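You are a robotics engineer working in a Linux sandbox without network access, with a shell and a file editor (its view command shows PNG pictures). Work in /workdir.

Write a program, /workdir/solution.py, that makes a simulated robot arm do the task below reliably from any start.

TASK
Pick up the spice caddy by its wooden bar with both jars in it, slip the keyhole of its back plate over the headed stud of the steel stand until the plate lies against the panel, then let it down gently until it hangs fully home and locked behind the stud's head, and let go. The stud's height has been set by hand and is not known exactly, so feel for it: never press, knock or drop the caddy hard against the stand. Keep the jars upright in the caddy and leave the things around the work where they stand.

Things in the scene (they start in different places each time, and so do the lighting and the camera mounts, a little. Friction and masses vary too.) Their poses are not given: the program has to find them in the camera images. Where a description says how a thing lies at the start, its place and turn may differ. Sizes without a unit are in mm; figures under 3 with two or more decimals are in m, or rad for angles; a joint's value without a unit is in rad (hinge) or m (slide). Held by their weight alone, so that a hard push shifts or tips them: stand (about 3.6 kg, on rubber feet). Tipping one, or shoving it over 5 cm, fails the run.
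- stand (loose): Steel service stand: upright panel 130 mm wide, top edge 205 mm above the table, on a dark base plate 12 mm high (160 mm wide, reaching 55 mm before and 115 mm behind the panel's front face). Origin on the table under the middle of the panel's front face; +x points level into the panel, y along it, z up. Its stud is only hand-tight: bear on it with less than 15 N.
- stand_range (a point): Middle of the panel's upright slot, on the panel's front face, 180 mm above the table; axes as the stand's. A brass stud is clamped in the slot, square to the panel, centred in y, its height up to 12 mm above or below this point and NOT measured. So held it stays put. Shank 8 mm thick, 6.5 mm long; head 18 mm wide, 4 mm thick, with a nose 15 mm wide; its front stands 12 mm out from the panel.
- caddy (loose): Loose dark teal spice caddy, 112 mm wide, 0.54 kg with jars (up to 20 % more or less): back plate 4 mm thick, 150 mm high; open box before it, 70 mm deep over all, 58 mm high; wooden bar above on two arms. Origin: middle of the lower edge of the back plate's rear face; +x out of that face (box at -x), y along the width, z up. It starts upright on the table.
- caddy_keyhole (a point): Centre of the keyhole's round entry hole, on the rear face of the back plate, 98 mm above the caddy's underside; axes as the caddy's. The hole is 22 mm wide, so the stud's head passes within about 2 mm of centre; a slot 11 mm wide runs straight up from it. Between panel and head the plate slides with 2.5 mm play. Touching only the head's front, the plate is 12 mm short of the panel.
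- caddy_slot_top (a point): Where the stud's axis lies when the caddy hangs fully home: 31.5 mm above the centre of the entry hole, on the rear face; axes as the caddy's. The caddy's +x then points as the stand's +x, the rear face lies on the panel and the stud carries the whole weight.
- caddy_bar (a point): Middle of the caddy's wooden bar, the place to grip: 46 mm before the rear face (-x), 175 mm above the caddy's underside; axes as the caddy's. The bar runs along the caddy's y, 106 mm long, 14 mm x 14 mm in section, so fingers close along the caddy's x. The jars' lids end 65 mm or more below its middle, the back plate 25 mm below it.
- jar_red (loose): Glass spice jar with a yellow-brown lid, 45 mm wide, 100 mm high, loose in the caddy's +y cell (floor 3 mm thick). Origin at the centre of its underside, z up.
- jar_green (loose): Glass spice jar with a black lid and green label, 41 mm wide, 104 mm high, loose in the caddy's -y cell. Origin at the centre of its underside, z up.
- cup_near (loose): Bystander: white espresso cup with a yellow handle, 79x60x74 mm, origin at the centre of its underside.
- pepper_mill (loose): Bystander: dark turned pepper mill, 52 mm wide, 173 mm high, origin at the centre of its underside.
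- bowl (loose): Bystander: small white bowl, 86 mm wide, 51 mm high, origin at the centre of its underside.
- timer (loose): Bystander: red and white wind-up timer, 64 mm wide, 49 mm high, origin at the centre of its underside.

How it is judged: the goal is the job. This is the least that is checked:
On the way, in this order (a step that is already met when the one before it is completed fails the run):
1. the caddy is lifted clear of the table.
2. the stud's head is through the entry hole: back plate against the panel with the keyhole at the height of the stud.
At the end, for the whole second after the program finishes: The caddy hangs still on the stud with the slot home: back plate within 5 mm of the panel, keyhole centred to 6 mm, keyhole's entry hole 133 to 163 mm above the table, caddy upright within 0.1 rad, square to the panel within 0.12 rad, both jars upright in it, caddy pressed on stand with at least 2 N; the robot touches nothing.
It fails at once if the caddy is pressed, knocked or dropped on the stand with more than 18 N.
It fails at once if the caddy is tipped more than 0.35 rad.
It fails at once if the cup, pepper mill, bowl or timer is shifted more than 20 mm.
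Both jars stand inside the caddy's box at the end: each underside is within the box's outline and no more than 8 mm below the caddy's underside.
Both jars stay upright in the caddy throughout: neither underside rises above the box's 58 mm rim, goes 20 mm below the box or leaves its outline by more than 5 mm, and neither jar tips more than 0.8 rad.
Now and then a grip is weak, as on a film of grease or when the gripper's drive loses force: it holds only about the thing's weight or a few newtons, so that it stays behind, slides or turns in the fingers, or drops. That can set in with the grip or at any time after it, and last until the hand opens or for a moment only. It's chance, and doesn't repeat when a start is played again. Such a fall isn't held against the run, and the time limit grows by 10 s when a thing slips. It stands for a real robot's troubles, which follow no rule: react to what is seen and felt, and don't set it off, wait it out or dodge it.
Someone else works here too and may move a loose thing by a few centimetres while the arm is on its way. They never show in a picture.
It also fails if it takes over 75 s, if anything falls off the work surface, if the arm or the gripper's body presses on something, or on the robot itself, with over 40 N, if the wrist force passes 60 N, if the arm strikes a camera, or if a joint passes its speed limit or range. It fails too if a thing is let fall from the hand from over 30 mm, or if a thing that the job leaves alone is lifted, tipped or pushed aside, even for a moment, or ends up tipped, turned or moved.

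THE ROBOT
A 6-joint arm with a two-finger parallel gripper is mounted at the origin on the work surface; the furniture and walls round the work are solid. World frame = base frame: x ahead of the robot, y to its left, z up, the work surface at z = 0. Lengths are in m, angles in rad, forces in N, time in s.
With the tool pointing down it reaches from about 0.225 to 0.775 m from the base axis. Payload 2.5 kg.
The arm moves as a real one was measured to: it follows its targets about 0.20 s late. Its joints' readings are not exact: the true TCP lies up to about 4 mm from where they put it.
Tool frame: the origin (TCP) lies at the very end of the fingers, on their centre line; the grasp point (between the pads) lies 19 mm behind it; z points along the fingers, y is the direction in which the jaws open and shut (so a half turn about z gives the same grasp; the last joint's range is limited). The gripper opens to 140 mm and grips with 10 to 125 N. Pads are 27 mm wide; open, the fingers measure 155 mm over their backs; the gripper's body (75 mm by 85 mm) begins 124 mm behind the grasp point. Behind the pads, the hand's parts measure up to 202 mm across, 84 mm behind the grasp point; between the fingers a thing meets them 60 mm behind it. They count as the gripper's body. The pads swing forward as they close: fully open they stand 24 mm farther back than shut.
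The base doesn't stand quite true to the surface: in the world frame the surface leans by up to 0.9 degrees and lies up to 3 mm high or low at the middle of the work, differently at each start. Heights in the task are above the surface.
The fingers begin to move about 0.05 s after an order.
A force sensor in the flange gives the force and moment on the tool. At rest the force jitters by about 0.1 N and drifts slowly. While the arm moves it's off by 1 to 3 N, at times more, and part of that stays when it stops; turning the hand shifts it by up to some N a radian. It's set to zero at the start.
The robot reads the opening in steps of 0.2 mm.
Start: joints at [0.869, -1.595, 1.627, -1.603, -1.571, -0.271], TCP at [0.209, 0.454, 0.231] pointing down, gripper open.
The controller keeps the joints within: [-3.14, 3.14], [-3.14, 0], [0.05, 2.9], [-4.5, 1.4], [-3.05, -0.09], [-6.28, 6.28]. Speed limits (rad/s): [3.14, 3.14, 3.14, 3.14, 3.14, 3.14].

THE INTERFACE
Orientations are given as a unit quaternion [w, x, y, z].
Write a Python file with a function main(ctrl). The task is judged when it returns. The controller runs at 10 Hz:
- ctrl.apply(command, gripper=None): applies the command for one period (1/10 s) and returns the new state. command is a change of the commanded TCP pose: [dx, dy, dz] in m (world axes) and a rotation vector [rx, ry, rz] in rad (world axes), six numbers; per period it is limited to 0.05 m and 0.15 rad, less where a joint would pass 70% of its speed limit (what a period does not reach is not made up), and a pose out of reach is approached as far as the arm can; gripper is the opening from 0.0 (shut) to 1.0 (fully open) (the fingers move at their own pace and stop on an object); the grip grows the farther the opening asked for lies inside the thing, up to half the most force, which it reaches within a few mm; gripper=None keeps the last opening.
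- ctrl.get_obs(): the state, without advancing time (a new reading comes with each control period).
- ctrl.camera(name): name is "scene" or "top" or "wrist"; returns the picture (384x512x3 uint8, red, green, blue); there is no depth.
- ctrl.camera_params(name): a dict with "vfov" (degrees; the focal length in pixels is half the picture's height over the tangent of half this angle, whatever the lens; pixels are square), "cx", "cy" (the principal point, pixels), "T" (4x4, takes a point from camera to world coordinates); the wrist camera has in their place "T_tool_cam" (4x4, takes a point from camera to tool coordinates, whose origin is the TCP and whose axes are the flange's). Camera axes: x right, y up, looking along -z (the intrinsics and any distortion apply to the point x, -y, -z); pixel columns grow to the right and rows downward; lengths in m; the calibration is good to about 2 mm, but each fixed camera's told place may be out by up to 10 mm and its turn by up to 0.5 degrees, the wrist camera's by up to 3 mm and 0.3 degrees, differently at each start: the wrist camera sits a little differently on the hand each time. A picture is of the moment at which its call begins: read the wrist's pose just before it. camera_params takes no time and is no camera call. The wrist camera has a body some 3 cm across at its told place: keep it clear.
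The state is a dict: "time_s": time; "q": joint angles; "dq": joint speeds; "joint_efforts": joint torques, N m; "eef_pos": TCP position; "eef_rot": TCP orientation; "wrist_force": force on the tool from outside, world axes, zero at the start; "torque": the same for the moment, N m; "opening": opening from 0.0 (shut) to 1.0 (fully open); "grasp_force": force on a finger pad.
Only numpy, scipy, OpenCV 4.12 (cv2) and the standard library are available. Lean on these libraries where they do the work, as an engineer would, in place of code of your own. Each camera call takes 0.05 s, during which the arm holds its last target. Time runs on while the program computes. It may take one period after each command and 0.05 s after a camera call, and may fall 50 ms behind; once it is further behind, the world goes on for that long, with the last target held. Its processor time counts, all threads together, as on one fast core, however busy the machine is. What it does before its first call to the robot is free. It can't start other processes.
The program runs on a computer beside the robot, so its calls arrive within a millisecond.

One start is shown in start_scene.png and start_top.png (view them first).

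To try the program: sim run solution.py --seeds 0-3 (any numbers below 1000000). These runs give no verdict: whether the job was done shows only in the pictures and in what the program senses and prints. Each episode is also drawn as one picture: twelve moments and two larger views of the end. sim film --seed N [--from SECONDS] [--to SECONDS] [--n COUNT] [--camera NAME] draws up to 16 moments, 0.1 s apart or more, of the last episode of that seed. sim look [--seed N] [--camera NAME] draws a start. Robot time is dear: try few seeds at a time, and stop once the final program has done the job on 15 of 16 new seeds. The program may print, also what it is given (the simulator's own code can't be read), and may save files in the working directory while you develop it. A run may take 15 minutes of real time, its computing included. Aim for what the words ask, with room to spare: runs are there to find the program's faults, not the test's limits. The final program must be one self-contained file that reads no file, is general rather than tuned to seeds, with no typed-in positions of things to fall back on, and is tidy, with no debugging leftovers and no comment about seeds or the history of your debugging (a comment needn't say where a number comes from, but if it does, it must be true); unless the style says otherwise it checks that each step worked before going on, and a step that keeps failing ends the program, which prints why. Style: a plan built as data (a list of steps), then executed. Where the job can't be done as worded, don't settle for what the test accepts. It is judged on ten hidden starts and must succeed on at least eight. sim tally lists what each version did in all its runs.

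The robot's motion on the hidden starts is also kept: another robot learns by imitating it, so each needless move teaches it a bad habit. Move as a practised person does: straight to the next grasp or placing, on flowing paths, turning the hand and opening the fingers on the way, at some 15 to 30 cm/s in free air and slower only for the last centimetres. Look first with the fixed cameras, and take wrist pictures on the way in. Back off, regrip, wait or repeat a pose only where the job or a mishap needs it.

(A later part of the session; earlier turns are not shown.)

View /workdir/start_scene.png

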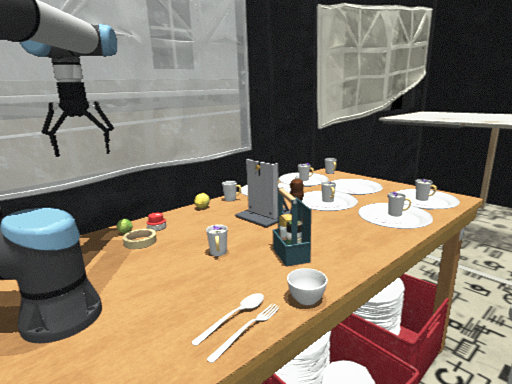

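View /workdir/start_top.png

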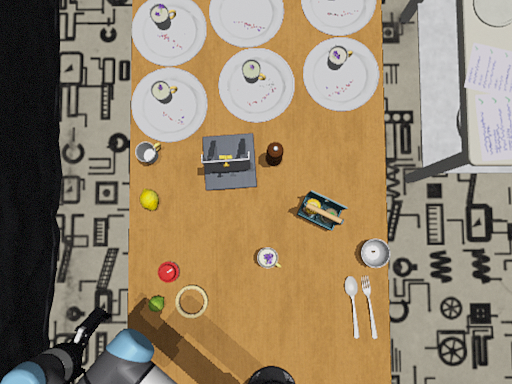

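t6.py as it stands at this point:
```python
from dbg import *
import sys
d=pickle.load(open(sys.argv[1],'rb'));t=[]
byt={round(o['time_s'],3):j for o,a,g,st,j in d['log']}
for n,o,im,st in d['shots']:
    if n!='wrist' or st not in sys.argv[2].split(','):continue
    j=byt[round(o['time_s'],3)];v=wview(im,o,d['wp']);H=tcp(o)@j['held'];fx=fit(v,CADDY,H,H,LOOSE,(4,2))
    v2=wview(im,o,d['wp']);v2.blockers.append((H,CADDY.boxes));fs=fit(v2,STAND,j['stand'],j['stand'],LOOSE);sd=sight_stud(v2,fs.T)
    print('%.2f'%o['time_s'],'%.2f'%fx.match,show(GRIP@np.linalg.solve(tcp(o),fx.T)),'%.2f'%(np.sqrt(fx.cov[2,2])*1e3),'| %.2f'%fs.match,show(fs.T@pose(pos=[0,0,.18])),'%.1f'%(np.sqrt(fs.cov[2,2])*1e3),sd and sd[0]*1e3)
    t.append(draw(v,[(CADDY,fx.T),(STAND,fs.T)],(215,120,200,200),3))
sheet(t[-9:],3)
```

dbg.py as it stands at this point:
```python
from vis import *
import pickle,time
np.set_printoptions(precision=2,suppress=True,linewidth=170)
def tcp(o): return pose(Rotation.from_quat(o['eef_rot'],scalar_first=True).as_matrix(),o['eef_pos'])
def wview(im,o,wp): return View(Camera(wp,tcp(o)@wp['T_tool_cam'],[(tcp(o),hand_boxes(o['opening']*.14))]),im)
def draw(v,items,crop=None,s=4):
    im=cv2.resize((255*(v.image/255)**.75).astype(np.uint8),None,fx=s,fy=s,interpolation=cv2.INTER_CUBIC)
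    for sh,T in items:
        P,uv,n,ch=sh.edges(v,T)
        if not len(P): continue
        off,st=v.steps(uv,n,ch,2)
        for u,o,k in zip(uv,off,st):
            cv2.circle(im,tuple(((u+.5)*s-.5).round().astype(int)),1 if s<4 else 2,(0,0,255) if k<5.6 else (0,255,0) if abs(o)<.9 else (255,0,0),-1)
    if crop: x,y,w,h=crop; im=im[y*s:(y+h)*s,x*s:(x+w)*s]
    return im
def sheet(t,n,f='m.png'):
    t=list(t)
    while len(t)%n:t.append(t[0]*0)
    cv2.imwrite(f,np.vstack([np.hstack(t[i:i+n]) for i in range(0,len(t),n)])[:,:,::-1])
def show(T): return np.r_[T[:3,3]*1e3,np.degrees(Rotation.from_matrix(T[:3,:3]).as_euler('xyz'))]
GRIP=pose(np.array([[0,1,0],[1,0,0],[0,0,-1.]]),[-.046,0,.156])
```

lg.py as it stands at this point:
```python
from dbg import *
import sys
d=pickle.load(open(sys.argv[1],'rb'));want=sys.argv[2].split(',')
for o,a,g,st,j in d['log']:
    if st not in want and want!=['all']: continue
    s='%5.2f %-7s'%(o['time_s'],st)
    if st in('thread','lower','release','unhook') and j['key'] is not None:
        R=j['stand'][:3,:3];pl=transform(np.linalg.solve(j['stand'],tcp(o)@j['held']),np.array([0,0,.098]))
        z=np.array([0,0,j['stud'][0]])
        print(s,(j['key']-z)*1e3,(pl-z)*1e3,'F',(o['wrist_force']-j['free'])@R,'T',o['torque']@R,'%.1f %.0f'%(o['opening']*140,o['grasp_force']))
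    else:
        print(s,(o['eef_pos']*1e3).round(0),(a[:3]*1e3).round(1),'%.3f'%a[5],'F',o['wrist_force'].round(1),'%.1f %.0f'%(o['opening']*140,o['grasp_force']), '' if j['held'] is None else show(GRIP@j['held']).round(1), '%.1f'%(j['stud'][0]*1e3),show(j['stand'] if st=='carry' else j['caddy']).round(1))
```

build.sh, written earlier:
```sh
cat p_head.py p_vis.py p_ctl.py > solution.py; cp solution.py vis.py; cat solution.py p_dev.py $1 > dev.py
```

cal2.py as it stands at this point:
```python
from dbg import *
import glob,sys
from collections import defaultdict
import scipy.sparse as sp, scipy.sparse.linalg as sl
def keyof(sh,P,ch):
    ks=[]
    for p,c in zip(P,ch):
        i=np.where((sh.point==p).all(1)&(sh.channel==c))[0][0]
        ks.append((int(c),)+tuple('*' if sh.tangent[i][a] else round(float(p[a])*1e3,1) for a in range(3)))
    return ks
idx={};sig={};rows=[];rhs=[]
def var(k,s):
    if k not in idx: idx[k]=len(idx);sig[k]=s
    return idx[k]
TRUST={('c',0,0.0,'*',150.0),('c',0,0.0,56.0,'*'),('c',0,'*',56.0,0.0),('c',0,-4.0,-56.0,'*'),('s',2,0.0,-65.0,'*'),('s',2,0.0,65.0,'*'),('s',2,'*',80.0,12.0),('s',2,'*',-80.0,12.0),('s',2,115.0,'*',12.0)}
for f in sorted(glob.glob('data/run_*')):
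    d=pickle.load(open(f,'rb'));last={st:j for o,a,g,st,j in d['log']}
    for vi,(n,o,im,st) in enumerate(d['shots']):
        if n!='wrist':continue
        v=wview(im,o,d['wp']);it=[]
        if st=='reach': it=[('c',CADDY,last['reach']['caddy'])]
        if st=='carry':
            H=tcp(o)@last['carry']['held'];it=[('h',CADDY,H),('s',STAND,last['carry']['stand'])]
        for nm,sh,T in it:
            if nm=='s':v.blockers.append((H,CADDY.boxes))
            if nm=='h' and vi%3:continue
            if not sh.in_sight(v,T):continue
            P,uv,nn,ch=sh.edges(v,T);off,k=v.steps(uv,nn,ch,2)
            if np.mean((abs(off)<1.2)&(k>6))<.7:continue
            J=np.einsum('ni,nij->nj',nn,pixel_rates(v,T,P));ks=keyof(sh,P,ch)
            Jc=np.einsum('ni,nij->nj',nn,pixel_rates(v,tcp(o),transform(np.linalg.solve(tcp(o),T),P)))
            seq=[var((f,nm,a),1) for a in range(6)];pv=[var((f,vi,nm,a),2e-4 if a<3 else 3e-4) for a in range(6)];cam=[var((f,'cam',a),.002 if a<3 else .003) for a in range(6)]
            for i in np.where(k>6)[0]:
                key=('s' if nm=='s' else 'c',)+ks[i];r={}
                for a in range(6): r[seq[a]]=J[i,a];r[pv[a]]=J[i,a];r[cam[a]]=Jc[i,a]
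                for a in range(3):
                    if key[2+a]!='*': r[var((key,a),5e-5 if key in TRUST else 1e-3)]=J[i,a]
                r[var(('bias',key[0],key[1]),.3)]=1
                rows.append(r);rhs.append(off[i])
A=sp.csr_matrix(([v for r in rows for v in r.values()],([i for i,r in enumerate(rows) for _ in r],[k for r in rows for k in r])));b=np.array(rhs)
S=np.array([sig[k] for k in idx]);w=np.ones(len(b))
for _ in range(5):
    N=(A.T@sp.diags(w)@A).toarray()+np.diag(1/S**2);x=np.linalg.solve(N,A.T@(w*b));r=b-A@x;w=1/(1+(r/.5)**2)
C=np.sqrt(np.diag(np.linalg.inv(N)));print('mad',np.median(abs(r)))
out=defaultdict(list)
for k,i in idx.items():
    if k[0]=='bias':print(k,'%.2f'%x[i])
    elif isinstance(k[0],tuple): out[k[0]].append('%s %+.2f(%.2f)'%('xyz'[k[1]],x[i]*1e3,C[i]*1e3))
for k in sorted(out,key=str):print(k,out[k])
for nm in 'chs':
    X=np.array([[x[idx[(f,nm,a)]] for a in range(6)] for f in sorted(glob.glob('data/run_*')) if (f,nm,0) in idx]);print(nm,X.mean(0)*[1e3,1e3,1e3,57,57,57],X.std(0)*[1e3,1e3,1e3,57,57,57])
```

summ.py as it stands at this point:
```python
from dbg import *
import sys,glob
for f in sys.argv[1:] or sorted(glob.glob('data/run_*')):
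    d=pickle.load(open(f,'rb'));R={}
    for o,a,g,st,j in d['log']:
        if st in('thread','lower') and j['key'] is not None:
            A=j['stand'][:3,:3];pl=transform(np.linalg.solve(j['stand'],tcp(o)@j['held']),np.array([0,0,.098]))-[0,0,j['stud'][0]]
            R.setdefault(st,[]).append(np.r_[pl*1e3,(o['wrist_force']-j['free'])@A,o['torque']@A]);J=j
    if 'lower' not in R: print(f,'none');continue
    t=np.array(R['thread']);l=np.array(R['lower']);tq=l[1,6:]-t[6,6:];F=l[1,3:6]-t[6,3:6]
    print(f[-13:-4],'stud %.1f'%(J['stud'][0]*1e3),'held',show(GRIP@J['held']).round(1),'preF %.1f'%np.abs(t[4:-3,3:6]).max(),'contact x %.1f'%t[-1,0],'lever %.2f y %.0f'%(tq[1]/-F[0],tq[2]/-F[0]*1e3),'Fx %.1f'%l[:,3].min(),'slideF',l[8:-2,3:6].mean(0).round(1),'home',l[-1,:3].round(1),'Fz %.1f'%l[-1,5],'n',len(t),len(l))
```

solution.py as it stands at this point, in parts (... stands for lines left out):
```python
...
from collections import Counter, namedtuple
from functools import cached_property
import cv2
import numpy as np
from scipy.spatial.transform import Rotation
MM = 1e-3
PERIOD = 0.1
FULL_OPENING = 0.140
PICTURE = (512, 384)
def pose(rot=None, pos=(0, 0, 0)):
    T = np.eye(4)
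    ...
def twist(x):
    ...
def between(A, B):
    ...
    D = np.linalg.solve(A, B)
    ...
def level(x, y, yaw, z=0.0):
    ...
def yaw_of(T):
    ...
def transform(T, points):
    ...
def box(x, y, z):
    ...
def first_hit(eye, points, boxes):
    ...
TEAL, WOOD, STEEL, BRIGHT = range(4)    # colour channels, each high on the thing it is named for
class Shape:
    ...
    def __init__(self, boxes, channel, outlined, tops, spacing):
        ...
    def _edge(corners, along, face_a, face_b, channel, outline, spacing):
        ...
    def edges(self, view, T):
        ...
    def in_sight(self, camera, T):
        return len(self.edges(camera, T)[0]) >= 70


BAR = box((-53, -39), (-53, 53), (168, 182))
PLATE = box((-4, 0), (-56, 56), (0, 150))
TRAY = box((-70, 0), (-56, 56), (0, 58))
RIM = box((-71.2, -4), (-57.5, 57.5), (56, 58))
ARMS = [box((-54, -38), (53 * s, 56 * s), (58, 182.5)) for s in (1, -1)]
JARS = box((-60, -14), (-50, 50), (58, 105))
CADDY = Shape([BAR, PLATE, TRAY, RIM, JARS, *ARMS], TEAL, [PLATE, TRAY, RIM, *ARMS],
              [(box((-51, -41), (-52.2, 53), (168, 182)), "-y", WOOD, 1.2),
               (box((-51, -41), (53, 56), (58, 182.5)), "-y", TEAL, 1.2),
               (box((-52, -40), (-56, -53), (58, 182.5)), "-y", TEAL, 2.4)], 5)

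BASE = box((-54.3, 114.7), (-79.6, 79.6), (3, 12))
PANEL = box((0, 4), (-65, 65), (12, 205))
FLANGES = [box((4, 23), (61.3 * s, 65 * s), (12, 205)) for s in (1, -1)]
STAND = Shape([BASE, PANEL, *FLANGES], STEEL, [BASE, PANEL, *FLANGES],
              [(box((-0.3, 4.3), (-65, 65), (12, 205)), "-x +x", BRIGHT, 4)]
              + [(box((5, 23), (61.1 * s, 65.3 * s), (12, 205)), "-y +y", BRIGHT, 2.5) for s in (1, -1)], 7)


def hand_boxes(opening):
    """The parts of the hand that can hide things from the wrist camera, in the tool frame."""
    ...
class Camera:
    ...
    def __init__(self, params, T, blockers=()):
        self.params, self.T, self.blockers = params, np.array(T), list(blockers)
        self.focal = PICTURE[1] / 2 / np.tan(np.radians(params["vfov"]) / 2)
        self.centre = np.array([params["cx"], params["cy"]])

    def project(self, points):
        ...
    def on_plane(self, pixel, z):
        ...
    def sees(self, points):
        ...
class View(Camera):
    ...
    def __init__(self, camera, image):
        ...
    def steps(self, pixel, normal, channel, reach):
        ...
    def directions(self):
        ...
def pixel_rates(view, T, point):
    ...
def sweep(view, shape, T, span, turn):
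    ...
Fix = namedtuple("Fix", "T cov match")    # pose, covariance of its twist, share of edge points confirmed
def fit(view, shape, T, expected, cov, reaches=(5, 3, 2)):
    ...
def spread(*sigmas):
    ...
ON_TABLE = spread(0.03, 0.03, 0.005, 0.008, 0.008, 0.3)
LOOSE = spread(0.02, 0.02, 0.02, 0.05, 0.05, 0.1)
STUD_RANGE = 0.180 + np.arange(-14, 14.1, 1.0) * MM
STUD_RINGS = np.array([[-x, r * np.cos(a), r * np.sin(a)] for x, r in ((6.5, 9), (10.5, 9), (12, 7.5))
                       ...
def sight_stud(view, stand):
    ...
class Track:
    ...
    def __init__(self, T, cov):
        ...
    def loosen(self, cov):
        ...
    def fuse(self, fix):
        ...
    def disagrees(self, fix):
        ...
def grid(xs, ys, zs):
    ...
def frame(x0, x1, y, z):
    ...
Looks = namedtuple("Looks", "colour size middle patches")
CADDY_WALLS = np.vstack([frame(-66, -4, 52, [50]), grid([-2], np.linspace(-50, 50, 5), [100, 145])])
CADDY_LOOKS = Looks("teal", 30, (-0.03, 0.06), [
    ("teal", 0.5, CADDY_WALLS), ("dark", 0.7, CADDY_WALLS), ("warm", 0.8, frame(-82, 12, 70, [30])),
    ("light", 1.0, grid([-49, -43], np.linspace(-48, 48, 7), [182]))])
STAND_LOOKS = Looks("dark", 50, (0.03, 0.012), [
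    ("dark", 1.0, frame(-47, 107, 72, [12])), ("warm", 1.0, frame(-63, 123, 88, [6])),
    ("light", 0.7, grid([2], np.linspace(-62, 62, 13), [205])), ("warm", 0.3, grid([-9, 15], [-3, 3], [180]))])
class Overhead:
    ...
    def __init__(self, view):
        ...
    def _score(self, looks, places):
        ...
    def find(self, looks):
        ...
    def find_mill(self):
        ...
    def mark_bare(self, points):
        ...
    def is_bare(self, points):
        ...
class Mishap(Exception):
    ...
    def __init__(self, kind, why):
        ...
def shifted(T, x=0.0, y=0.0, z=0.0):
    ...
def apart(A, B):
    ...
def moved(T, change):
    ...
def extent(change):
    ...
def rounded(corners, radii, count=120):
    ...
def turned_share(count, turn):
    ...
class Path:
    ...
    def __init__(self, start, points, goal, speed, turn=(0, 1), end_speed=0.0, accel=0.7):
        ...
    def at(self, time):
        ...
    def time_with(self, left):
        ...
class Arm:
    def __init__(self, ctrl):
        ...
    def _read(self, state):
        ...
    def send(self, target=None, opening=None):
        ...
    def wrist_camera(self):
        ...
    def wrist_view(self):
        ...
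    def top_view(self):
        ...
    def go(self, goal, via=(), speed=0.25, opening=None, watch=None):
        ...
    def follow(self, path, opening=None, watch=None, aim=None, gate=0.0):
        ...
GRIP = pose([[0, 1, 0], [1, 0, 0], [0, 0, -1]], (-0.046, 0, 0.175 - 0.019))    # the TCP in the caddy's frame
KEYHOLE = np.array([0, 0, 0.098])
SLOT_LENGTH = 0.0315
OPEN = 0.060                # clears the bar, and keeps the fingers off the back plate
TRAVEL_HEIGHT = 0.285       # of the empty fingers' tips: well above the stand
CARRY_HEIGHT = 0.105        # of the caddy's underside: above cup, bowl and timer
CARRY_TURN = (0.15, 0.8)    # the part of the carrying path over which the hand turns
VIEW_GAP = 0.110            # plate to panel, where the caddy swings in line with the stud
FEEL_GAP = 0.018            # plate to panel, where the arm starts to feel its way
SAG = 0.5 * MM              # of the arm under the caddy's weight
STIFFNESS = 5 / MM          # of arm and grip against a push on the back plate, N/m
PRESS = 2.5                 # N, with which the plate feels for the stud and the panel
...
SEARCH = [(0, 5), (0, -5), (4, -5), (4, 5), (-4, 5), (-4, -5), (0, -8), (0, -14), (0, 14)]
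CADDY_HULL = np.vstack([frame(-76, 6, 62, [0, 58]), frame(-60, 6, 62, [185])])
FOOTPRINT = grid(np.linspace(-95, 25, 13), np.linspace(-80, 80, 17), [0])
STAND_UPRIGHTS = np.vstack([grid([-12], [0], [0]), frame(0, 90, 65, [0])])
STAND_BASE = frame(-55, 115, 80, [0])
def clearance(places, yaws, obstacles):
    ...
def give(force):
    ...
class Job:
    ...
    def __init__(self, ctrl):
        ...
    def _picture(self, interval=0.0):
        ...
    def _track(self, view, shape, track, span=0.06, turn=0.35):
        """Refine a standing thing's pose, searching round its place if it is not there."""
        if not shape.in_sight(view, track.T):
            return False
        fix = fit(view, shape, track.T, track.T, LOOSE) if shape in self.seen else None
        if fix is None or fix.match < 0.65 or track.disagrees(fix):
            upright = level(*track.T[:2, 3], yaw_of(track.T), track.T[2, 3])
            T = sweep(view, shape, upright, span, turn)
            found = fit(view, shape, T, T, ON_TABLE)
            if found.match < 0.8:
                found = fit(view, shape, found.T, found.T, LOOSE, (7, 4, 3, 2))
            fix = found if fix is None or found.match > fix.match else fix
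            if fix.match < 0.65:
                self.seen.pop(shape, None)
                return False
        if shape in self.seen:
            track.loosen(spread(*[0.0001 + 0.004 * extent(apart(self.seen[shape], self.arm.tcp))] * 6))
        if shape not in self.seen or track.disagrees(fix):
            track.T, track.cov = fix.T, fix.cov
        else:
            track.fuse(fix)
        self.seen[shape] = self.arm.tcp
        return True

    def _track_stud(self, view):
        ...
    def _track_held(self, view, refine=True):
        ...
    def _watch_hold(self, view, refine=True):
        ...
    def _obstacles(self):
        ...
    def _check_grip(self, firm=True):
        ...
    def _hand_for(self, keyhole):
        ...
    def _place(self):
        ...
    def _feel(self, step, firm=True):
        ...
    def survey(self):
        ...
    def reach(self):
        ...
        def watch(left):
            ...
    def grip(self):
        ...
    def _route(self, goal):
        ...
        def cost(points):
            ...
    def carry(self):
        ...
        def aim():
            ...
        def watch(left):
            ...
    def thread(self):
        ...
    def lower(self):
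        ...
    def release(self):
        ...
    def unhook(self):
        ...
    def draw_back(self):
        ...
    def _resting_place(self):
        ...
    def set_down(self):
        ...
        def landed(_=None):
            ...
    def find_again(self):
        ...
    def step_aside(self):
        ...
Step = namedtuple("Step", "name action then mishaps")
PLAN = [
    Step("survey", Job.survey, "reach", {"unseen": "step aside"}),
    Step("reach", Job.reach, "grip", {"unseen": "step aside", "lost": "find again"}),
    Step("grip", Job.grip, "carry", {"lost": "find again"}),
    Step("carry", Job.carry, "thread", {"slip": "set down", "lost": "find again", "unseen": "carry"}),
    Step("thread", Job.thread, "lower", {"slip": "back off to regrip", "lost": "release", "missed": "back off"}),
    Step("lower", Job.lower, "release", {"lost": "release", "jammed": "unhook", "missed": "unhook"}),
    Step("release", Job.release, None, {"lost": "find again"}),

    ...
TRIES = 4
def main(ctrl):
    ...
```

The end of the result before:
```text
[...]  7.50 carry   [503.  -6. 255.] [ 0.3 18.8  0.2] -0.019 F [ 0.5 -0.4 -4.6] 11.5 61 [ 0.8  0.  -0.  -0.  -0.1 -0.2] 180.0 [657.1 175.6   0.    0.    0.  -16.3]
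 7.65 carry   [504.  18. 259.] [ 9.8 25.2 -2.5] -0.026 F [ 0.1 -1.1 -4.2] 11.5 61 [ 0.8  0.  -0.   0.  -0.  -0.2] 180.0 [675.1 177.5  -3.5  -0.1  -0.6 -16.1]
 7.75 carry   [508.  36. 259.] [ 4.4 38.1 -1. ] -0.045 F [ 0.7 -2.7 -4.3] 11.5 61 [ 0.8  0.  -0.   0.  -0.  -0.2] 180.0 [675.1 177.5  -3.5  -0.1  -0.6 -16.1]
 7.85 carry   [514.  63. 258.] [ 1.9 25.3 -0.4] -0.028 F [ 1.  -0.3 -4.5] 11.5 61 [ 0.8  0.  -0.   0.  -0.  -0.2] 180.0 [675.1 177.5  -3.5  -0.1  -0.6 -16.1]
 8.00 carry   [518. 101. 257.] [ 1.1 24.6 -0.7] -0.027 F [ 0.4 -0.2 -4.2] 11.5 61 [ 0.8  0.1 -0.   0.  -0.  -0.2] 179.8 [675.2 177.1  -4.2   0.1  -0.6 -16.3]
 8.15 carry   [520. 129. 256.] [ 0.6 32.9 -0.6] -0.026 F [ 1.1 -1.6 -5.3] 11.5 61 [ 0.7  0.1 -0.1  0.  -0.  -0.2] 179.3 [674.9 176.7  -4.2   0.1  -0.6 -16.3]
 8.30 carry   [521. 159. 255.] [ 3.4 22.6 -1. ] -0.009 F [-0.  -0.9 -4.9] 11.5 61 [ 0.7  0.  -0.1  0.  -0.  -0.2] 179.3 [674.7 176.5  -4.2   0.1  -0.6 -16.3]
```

```bash
cd /workdir; python3 summ.py; for f in 216869477 216831957 216867562; do python3 t6.py data/run_$f.pkl carry | tail -6 | cut -c1-160; python3 - <<E
from dbg import *
d=pickle.load(open('data/run_$f.pkl','rb'));j=[j for o,a,g,st,j in d['log'] if st=='thread'][0]
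print('FILTER',show(GRIP@j['held']),show(j['stand']@pose(pos=[0,0,.18])),j['stud'][0]*1e3)
E
done; python3 lg.py data/run_216831957.pkl thread
```

```text
216831957 stud 189.8 held [-0.4 -0.3 -0.2  0.  -0.1 -0.3] preF 4.0 contact x -1.7 lever 0.67 y -45 Fx -3.1 slideF [-0.3  0.1  0.1] home [ -3.    0.  -29.2] Fz 5.2 n 35 79
216838441 stud 185.6 held [-1.8  0.1 -0.2  0.1 -0.2  0. ] preF 0.6 contact x -0.9 lever 0.03 y -230 Fx -3.1 slideF [ 0.  -0.1  0. ] home [ -2.5   0.  -26.2] Fz 3.8 n 26 76
216867562 stud 184.7 held [-0.1 -0.7 -0.  -0.   0.3 -0.3] preF 0.5 contact x -1.7 lever 0.37 y -49 Fx -4.1 slideF [-0.  -0.2  0.1] home [ -3.    0.2 -30.2] Fz 4.2 n 24 84
216869477 stud 179.8 held [ 0.6  0.2 -0.1  0.1  0.1 -0.2] preF 2.8 contact x -2.1 lever -0.44 y -19 Fx -3.2 slideF [-0.2 -0.1 -0.1] home [ -3.6  -0.1 -30. ] Fz 5.5 n 34 78
8.00 0.94 [ 0.67  0.2  -0.17  0.08  0.03 -0.17] 0.53 | 0.83 [673.09 176.93 175.8    0.05  -0.56 -16.37] 0.6 179.42666301522127
8.15 0.95 [ 0.71 -0.03 -0.18  0.02  0.03 -0.23] 0.53 | 0.83 [672.94 176.54 175.54   0.17  -0.54 -16.26] 0.8 179.1238315588975
8.30 0.95 [ 0.62  0.09 -0.22  0.07  0.07 -0.27] 0.53 | 0.80 [672.39 176.72 176.14   0.17  -0.41 -16.25] 0.7 179.42987307348778
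8.45 0.95 [ 0.56  0.15 -0.22  0.08  0.1  -0.25] 0.53 | 0.90 [672.08 176.74 177.29   0.17  -0.37 -16.22] 0.7 179.84270365227096
8.60 0.95 [ 0.49  0.17 -0.25  0.09  0.12 -0.23] 0.53 | 0.93 [672.36 175.91 177.06   0.24  -0.25 -16.22] 0.7 179.6891520711531
8.75 0.94 [ 0.53  0.17 -0.14  0.08  0.1  -0.26] 0.54 | 0.96 [672.6  175.14 177.11   0.28  -0.5  -16.05] 0.7 179.68219319581448
FILTER [ 0.62  0.15 -0.11  0.06  0.05 -0.22] [672.68 175.55 176.94   0.17  -0.48 -16.24] 179.75011329846316
4.55 0.98 [-0.21 -0.2  -0.16  0.07 -0.14 -0.23] 0.54 | 0.85 [ 671.05 -149.03  180.77    0.05   -0.32  -10.99] 1.6 190.13523497035612
4.70 1.00 [-0.31 -0.02 -0.13  0.1  -0.1  -0.2 ] 0.51 | 0.84 [ 669.82 -147.86  182.69   -0.08   -0.46  -10.92] 1.0 189.9048392334182
4.85 1.00 [-0.34 -0.11 -0.14  0.09 -0.09 -0.24] 0.53 | 0.90 [ 669.01 -147.12  183.96   -0.04   -0.65  -10.96] 0.8 189.83656548206122
5.00 0.98 [-0.48 -0.2  -0.16  0.09  0.01 -0.38] 0.55 | 0.94 [ 668.3  -146.45  185.67   -0.09   -1.54  -10.97] 0.7 189.7550510620789
5.15 0.98 [-0.47 -0.4  -0.29  0.01 -0.02 -0.33] 0.53 | 0.91 [ 668.27 -146.76  184.81    0.03   -0.51  -10.84] 0.8 189.76018632061513
5.30 0.88 [-0.45 -0.37 -0.31  0.03 -0.04 -0.31] 0.55 | 0.96 [ 667.89 -146.45  185.28   -0.01   -0.58  -10.85] 0.8 189.77205646183938
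FILTER [-0.38 -0.31 -0.17  0.04 -0.08 -0.29] [ 668.36 -146.75  184.33   -0.07   -0.72  -10.87] 189.81453675574664
5.35 0.92 [ 0.05 -0.21  0.23  0.07  0.21 -0.31] 0.62 | 0.95 [500.76 -54.17 174.01   0.24  -0.45   9.65] 2.9 None
5.50 0.95 [-0.16 -0.36  0.06  0.08  0.32 -0.42] 0.61 | 0.63 [494.01 -55.03 171.71   0.31  -2.6    9.92] 14.7 None
5.65 0.96 [-0.17 -0.42  0.39  0.06  0.32 -0.52] 0.56 | 0.93 [500.72 -50.53 183.13  -0.13   0.8    9.53] 10.2 185.15492789127794
5.80 0.84 [-0.28 -0.76  0.17 -0.07  0.43 -0.46] 0.58 | 0.89 [501.58 -50.39 182.46  -0.09   0.38   9.7 ] 0.8 184.76675469614815
5.95 0.78 [-0.52 -1.69 -0.79 -0.38  0.63 -0.36] 0.68 | 0.95 [502.44 -50.38 181.05   0.05   0.62   9.84] 0.8 184.5361225880813
6.10 0.75 [-0.26 -0.77 -0.53 -0.1   0.48 -0.27] 0.66 | 0.93 [502.6  -50.   180.86   0.08   0.63   9.77] 0.8 184.44695009374183
FILTER [-0.1  -0.73 -0.05 -0.04  0.34 -0.34] [502.36 -50.1  181.28  -0.     0.6    9.74] 184.6818341725616
 5.85 thread  [-17.2   0.    0. ] [-20.95   0.05   0.47] F [ 0.13 -0.37  0.44] T [ 0.01 -0.02  0.02] 11.3 61
 5.95 thread  [-16.4   0.    0. ] [-18.94   0.06   0.06] F [-0.25  0.33  0.  ] T [0.   0.02 0.01] 11.3 61
 6.05 thread  [-15.6   0.    0. ] [-17.66   0.07  -0.08] F [-0.32  0.43  0.24] T [-0.    0.04  0.01] 11.3 61
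 6.20 thread  [-15.32   0.     0.  ] [-16.39   0.04  -0.1 ] F [-0.48  0.17  0.33] T [0.01 0.04 0.01] 11.3 61
 6.30 thread  [-14.52   0.     0.  ] [-15.95   0.05  -0.12] F [-0.67  0.08  0.12] T [0.01 0.06 0.02] 11.3 61
 6.40 thread  [-13.72   0.     0.  ] [-15.36   0.1   -0.13] F [-0.23 -0.1  -0.02] T [0.01 0.06 0.02] 11.3 61
 6.50 thread  [-13.01   0.     0.  ] [-14.68   0.03  -0.16] F [-0.69 -0.03 -0.01] T [0.01 0.05 0.02] 11.3 61
 6.60 thread  [-12.41   0.     0.  ] [-13.92   0.06  -0.12] F [-0.4  -0.12  0.01] T [0.02 0.04 0.02] 11.3 61
 6.75 thread  [-11.61   0.     0.  ] [-13.04   0.05  -0.14] F [-0.17 -0.07  0.38] T [0.01 0.07 0.01] 11.3 61
 6.85 thread  [-10.81   0.     0.  ] [-12.47   0.07  -0.16] F [-0.41  0.18  0.31] T [0.01 0.06 0.02] 11.3 61
 6.95 thread  [-10.15   0.     0.  ] [-11.82   0.08  -0.13] F [-1.04  0.36  0.28] T [0.02 0.47 0.02] 11.3 61
 7.05 thread  [-9.63  0.    0.  ] [-11.34   0.05  -0.24] F [-2.41  0.4   0.62] T [0.   1.06 0.01] 11.3 61
 7.15 thread  [-10.92   0.     0.  ] [-11.06   0.06  -0.32] F [-3.98  0.01  0.94] T [-0.01  1.5   0.02] 11.3 61
 7.30 thread  [-10.95   0.     0.02] [-11.29  -0.01  -0.29] F [-2.94  0.02  0.44] T [-0.03  1.05  0.02] 11.3 61
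 7.40 thread  [-10.98   0.     0.02] [-11.41  -0.02  -0.27] F [-2.47  0.1   0.54] T [-0.06  0.86  0.02] 11.3 61
 7.50 thread  [-11.01   0.     0.02] [-11.49   0.02  -0.22] F [-2.33 -0.11  0.31] T [-0.06  0.78  0.01] 11.3 61
 7.60 thread  [-11.06   0.     0.02] [-11.55   0.09  -0.25] F [-2.1  -0.26  0.32] T [-0.06  0.74  0.02] 11.3 61
 7.70 thread  [-11.07   0.     0.02] [-11.59   0.02  -0.25] F [-1.66 -0.2   0.18] T [-0.05  0.69  0.02] 11.3 61
 7.85 thread  [-11.02   0.     0.82] [-11.6    0.01  -0.19] F [-1.84 -0.13 -0.  ] T [-0.04  0.65  0.02] 11.3 61
 7.95 thread  [-11.07   0.     1.62] [-11.57   0.09   0.16] F [-0.97  0.07  0.13] T [0.07 0.33 0.03] 11.3 61
 8.05 thread  [-10.27   0.     2.42] [-11.3    0.1    0.91] F [-0.4  -0.11  0.3 ] T [0.02 0.07 0.03] 11.3 61
 8.15 thread  [-9.47  0.    3.22] [-10.97   0.12   1.65] F [-0.5   0.01  0.27] T [0.02 0.06 0.02] 11.3 61
 8.25 thread  [-8.67  0.    4.02] [-10.35   0.11   2.39] F [-0.12  0.18 -0.03] T [0.01 0.05 0.02] 11.3 61
 8.40 thread  [-7.98  0.    4.02] [-9.36  0.04  3.44] F [-0.47 -0.02  0.05] T [0.01 0.04 0.02] 11.3 61
 8.50 thread  [-7.18  0.    4.02] [-8.76  0.06  3.72] F [-0.37  0.25 -0.11] T [0.   0.05 0.02] 11.3 61
 8.60 thread  [-6.44  0.    4.02] [-8.09  0.02  3.8 ] F [-0.39  0.11 -0.11] T [-0.01  0.03  0.02] 11.3 61
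 8.70 thread  [-5.77  0.    4.02] [-7.35  0.04  3.85] F [-0.39  0.17  0.06] T [-0.    0.03  0.01] 11.3 61
 8.80 thread  [-5.03  0.    4.02] [-6.67  0.04  3.91] F [-0.58  0.26 -0.03] T [0.   0.05 0.01] 11.3 61
 8.95 thread  [-4.39  0.    4.02] [-5.71  0.04  3.87] F [-0.7   0.07  0.08] T [0.   0.04 0.02] 11.3 61
 9.05 thread  [-3.59  0.    4.02] [-5.18  0.03  3.85] F [-0.59  0.5   0.06] T [0.   0.04 0.01] 11.3 61
 9.15 thread  [-2.9   0.    4.02] [-4.5   0.06  3.9 ] F [-0.33  0.12  0.32] T [0.01 0.05 0.  ] 11.3 61
 9.25 thread  [-2.16  0.    4.02] [-3.8   0.05  3.92] F [-0.41 -0.09  0.42] T [0.01 0.05 0.02] 11.3 61
 9.35 thread  [-1.49  0.    4.02] [-3.06  0.07  3.91] F [-0.41  0.15  0.23] T [0.01 0.06 0.01] 11.3 61
 9.50 thread  [-0.74  0.    4.02] [-2.15  0.07  3.89] F [-0.3   0.01  0.52] T [0.01 0.05 0.03] 11.3 61
 9.60 thread  [0.06 0.   4.02] [-1.71  0.05  3.81] F [-2.1  -0.01  0.39] T [ 0.04  0.7  -0.06] 11.3 61
```

```bash
cd /workdir; cp old/run_2159* old/run_2163* old/run_2164* data/; rm data/run_216489667.pkl data/run_216869477.pkl.x 2>/dev/null; mv data/run_216869477.pkl old/; python3 - <<'E'
s=open('cal2.py').read()
s=s.replace("""                rows.append(r)""","""                q=(uv[i]-v.centre)/v.focal;r2=q@q
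                if LENS:
                    r[var(('bias','f'),.03)]=nn[i]@q*v.focal;r[var(('bias','k1'),.2)]=nn[i]@q*v.focal*r2;r[var(('bias','k2'),.1)]=nn[i]@q*v.focal*r2*r2
                    r[var(('bias','cx'),2)]=nn[i,0];r[var(('bias','cy'),2)]=nn[i,1]
                rows.append(r)""").replace("idx={}","LENS=int(sys.argv[1]);idx={}").replace("print(k,'%.2f'%x[i])","print(k,'%.4f +- %.4f'%(x[i],C[i]))")
s=s.replace("('s',2,'*',80.0,12.0),('s',2,'*',-80.0,12.0),('s',2,115.0,'*',12.0)","('s',2,'*',79.6,12.0),('s',2,'*',-79.6,12.0),('s',2,114.7,'*',12.0)")
s=s.replace("off,k=v.steps(uv,nn,ch,2)\n","\n            T0=T;T=fit(v,sh,T,T,spread(.003,.003,.003,.005,.005,.01),(3,2)).T;P,uv1,nn,ch=sh.edges(v,T);off,k=v.steps(uv1,nn,ch,2);ok=np.mean((abs(off)<1.2)&(k>6))\n            T=T0;uv=v.project(transform(T,P));off=off+((uv1-uv)*nn).sum(1)\n").replace("np.mean((abs(off)<1.2)&(k>6))<.7","ok<.7")
open('cal2.py','w').write(s)
E
python3 cal2.py 0 | grep -E "mad|bias"; python3 cal2.py 1
```

```text
mad 0.1252605797086351
('bias', 'c', 0) 0.1118 +- 0.0391
('bias', 'c', 1) -0.1375 +- 0.2042
('bias', 's', 2) 0.2928 +- 0.0452
('bias', 's', 3) 0.2548 +- 0.1767
mad 0.12401003957977436
('bias', 'c', 0) 0.1252 +- 0.0395
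('bias', 'f') -0.0069 +- 0.0016
('bias', 'k1') -0.0056 +- 0.0026
('bias', 'k2') 0.0020 +- 0.0024
('bias', 'cx') 0.6438 +- 0.3252
('bias', 'cy') -0.7593 +- 0.2767
('bias', 'c', 1) -0.1969 +- 0.2049
('bias', 's', 2) 0.1892 +- 0.0490
('bias', 's', 3) 0.2722 +- 0.1779
('c', 0, '*', -56.0, 182.5) ['y -0.16(0.33)', 'z -0.46(0.52)']
('c', 0, '*', -56.0, 58.0) ['y -1.60(0.57)', 'z +1.13(0.81)']
('c', 0, '*', -57.5, 58.0) ['y -0.48(0.36)', 'z +0.55(0.72)']
('c', 0, '*', 53.0, 182.5) ['y -0.05(0.11)', 'z -0.83(0.36)']
('c', 0, '*', 56.0, 0.0) ['y +0.05(0.05)', 'z -0.01(0.05)']
('c', 0, '*', 57.5, 56.0) ['y -0.25(0.18)', 'z -0.08(0.99)']
('c', 0, -38.0, -53.0, '*') ['x +0.12(0.13)', 'y -1.32(0.26)']
('c', 0, -38.0, -56.0, '*') ['x +0.22(0.43)', 'y -0.00(1.00)']
('c', 0, -4.0, -56.0, '*') ['x +0.02(0.05)', 'y -0.00(0.05)']
('c', 0, -54.0, -53.0, '*') ['x -0.80(0.15)', 'y +0.12(1.00)']
('c', 0, -54.0, -56.0, '*') ['x -0.19(0.11)', 'y +0.60(0.21)']
('c', 0, -70.0, '*', 0.0) ['x -0.15(0.17)', 'z -0.14(0.45)']
('c', 0, -70.0, -56.0, '*') ['x -0.11(0.20)', 'y +0.22(0.32)']
('c', 0, -70.0, 56.0, '*') ['x +0.03(0.25)', 'y -0.21(0.39)']
('c', 0, -71.2, '*', 56.0) ['x +0.02(0.15)', 'z +0.61(0.76)']
('c', 0, -71.2, '*', 58.0) ['x +0.04(0.11)', 'z +0.19(0.95)']
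('c', 0, 0.0, '*', 0.0) ['x +0.10(0.40)', 'z -0.00(1.00)']
('c', 0, 0.0, '*', 150.0) ['x +0.01(0.05)', 'z +0.01(0.05)']
('c', 0, 0.0, '*', 58.0) ['x +0.19(0.60)', 'z +0.01(1.00)']
('c', 0, 0.0, -56.0, '*') ['x +0.23(0.87)', 'y -0.00(1.00)']
('c', 0, 0.0, 56.0, '*') ['x -0.04(0.05)', 'y -0.04(0.04)']
('c', 1, '*', -52.2, 182.0) ['y +0.81(0.39)', 'z +0.17(0.51)']
('s', 2, '*', -61.3, 205.0) ['y +0.32(0.57)', 'z +0.02(1.00)']
('s', 2, '*', -65.0, 205.0) ['y -0.23(0.27)', 'z +0.26(0.60)']
('s', 2, '*', -79.6, 12.0) ['y -0.03(0.05)', 'z +0.00(0.05)']
('s', 2, '*', -79.6, 3.0) ['y -0.15(0.17)', 'z +1.52(0.77)']
('s', 2, '*', 61.3, 205.0) ['y -0.21(0.21)', 'z +0.08(0.66)']
('s', 2, '*', 65.0, 205.0) ['y +0.15(0.21)', 'z +0.46(0.71)']
('s', 2, '*', 79.6, 12.0) ['y +0.04(0.05)', 'z -0.01(0.05)']
('s', 2, '*', 79.6, 3.0) ['y +0.01(0.21)', 'z +2.62(0.64)']
('s', 2, -54.3, '*', 12.0) ['x -0.18(0.34)', 'z -0.21(0.92)']
('s', 2, -54.3, '*', 3.0) ['x -0.20(0.17)', 'z +1.77(0.75)']
('s', 2, -54.3, -79.6, '*') ['x +0.26(0.95)', 'y +0.64(0.56)']
('s', 2, -54.3, 79.6, '*') ['x +0.80(0.46)', 'y -0.84(0.37)']
('s', 2, 0.0, '*', 205.0) ['x -0.96(0.43)', 'z +0.33(0.94)']
('s', 2, 0.0, -65.0, '*') ['x +0.01(0.05)', 'y +0.03(0.05)']
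('s', 2, 0.0, 65.0, '*') ['x +0.03(0.05)', 'y -0.03(0.05)']
('s', 2, 114.7, '*', 12.0) ['x -0.02(0.05)', 'z -0.01(0.05)']
('s', 2, 114.7, -79.6, '*') ['x -0.30(0.89)', 'y +0.60(0.48)']
('s', 2, 114.7, 79.6, '*') ['x -0.41(0.89)', 'y -0.65(0.38)']
('s', 2, 23.0, -61.3, '*') ['x -0.58(0.34)', 'y -0.15(0.23)']
('s', 2, 23.0, -65.0, '*') ['x -0.11(0.58)', 'y +0.24(0.39)']
('s', 2, 23.0, 61.3, '*') ['x -0.55(0.39)', 'y +0.12(0.20)']
('s', 2, 23.0, 65.0, '*') ['x -0.38(0.41)', 'y -0.28(0.17)']
('s', 2, 4.0, '*', 205.0) ['x -0.31(0.34)', 'z +0.13(0.58)']
('s', 2, 4.0, -65.0, '*') ['x -0.47(0.90)', 'y -0.89(0.31)']
('s', 2, 4.0, 65.0, '*') ['x -0.42(0.92)', 'y +0.76(0.27)']
('s', 3, '*', -61.1, 205.0) ['y +0.10(0.19)', 'z +0.79(0.35)']
('s', 3, '*', -65.3, 205.0) ['y +0.16(0.19)', 'z +0.63(0.35)']
('s', 3, '*', 61.1, 205.0) ['y +0.07(0.19)', 'z +0.79(0.37)']
('s', 3, '*', 65.3, 205.0) ['y -0.15(0.19)', 'z +0.51(0.38)']
('s', 3, -0.3, '*', 205.0) ['x -0.87(0.23)', 'z -0.19(0.36)']
('s', 3, 4.3, '*', 205.0) ['x -0.62(0.23)', 'z -0.02(0.36)']
c [ 0.51  0.1   4.02  0.08  0.02 -0.18] [1.71 1.05 0.59 0.08 0.13 0.14]
h [ 1.02  0.13  3.33  0.   -0.21  0.09] [1.63 0.9  0.68 0.08 0.22 0.15]
s [-0.13  0.09  4.81 -0.05  0.07 -0.2 ] [2.01 1.11 0.59 0.09 0.14 0.1 ]
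```

```bash
cd /workdir; cp old/run_216489667.pkl old/run_216869477.pkl data/; cat > rep.py <<'E'
import sys,glob,pickle,numpy as np
src=open('solution.py').read()
def run(subs,verbose=False):
    s=src
    for a,b in subs:
        assert a in s,a
        s=s.replace(a,b)
    g={};exec(s,g);out=[]
    from dbg import tcp
    class C:
        def get_obs(s):return s.o
        def camera_params(s,n):return s.d['wp']
        def camera(s,n):return s.im
    for f,d in D.items():
        c=C();c.d=d;c.o=d['log'][0][0];J=g['Job'](c)
        t0=max(o['time_s'] for o,a,_,st,j in d['log'] if st=='grip')
        j0=[j for o,a,_,st,j in d['log'] if st=='carry' and o['time_s']>t0][0]
        J.stand=g['Track'](j0['stand'],g['ON_TABLE']);J.held=g['Track'](j0['held'],g['LOOSE'])
        for n,o,im,st in d['shots']:
            if st!='carry' or o['time_s']<t0:continue
            c.im=im;J.arm._read(o);v=J.arm.wrist_view();J._track_held(v)
            if J._track(v,g['STAND'],J.stand):J._track_stud(v)
        L=[(o,j) for o,a,_,st,j in d['log'] if st=='lower'];T=[(o,j) for o,a,_,st,j in d['log'] if st=='thread']
        if abs(L[-1][0]['opening']-T[0][0]['opening'])>.002:continue
        o,j=L[-1];J.arm._read(o);p=J._place();fz=(o['wrist_force']-j['free'])[2]
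        o,j=max(L[:3]+T[-1:],key=lambda q:-((q[0]['wrist_force']-q[1]['free'])@J.stand.T[:3,:3])[0]);J.arm._read(o);q=J._place();fx=((o['wrist_force']-j['free'])@J.stand.T[:3,:3])[0]
        rel=g['between'](J.stand.T,J.arm.tcp@J.held.T)
        out.append([(p[2]-J.stud+.0315)*1e3+fz/20,q[0]*1e3+fx/15,q[1]*1e3,*np.degrees(rel[3:])])
        if verbose:print(f[-13:-4],np.round(out[-1],2))
    out=np.array(out);print('home dz, contact x, y, roll pitch yaw: mean',out.mean(0).round(2),'sd',out.std(0).round(2))
D={f:pickle.load(open(f,'rb')) for f in sorted(glob.glob('data/run_*'))}
if __name__=='__main__':
    run([],True)
    geo=[("(58, 182.5)","(58, 182)"),("-52.2, 53","-51.6, 53"),("(-79.6, 79.6), (3, 12)","(-79.6, 79.6), (5, 12)"),("box((-0.3, 4.3)","box((-1, 3.8)")]
    noise=[("0.0001 + 0.004 * extent","0.0002 + 0.012 * extent")]
    run(noise);run(geo);run(geo+noise,True)
    run(geo+[("0.0001 + 0.004 * extent","0.0005 + 0.03 * extent")])
    run(geo+noise+[("PICTURE[1] / 2 /","0.993*PICTURE[1] / 2 /")])
E
sh build.sh; python3 rep.py
```

```text
215917245 [ 1.23 -0.89 -0.25 -0.02 -0.31  0.26]
215920458 [ 1.47 -0.57 -0.26 -0.06 -0.31  0.24]
216323908 [ 1.08 -1.21 -0.33 -0.1  -0.39  0.26]
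216401206 [ 1.56 -1.   -0.29  0.04 -0.47  0.19]
216402994 [ 2.4  -1.72 -0.12 -0.08 -0.42  0.22]
216407415 [ 1.93 -1.37 -0.21 -0.05 -0.32  0.33]
216408766 [ 2.03 -1.53 -0.42 -0.09 -0.35  0.29]
216452966 [ 2.42 -1.66 -0.12 -0.07 -0.4   0.31]
216489667 [ 1.42 -1.68 -0.47 -0.   -0.37  0.31]
216831957 [ 2.56 -1.66  0.02  0.02  0.13 -0.01]
216867562 [ 1.47 -1.74  0.16  0.05  0.13 -0.02]
216869477 [ 1.78 -2.22 -0.08 -0.04  0.14  0.01]
home dz, contact x, y, roll pitch yaw: mean [ 1.78 -1.44 -0.2  -0.04 -0.24  0.2 ] sd [0.47 0.43 0.17 0.05 0.22 0.12]
home dz, contact x, y, roll pitch yaw: mean [ 1.81 -1.43 -0.14 -0.07 -0.26  0.19] sd [0.44 0.44 0.12 0.06 0.22 0.12]
home dz, contact x, y, roll pitch yaw: mean [ 2.99 -1.79 -0.17 -0.05 -0.5   0.24] sd [0.48 0.45 0.17 0.05 0.2  0.12]
215917245 [ 2.34 -1.14 -0.22 -0.07 -0.52  0.31]
215920458 [ 2.74 -0.88 -0.11 -0.13 -0.56  0.27]
216323908 [ 2.69 -1.7  -0.08 -0.15 -0.67  0.3 ]
216401206 [ 2.98 -1.35 -0.24  0.03 -0.71  0.22]
216402994 [ 4.11 -2.26 -0.08 -0.13 -0.63  0.25]
216407415 [ 3.35 -1.73 -0.11 -0.11 -0.61  0.38]
216408766 [ 3.56 -1.89 -0.28 -0.13 -0.62  0.35]
216452966 [ 2.99 -1.84 -0.03 -0.13 -0.6   0.28]
216489667 [ 2.99 -2.1  -0.28 -0.05 -0.61  0.34]
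216831957 [ 3.2  -1.9   0.04 -0.06 -0.23  0.04]
216867562 [ 2.63 -2.2   0.    0.01 -0.16  0.06]
216869477 [ 3.02 -2.52  0.1  -0.06 -0.13  0.02]
home dz, contact x, y, roll pitch yaw: mean [ 3.05 -1.79 -0.11 -0.08 -0.5   0.23] sd [0.45 0.46 0.12 0.06 0.2  0.12]
home dz, contact x, y, roll pitch yaw: mean [ 3.09 -1.8  -0.05 -0.12 -0.51  0.22] sd [0.45 0.47 0.12 0.08 0.21 0.12]
home dz, contact x, y, roll pitch yaw: mean [ 2.21 -1.67 -0.16 -0.07 -0.36  0.19] sd [0.42 0.44 0.12 0.07 0.21 0.12]
```

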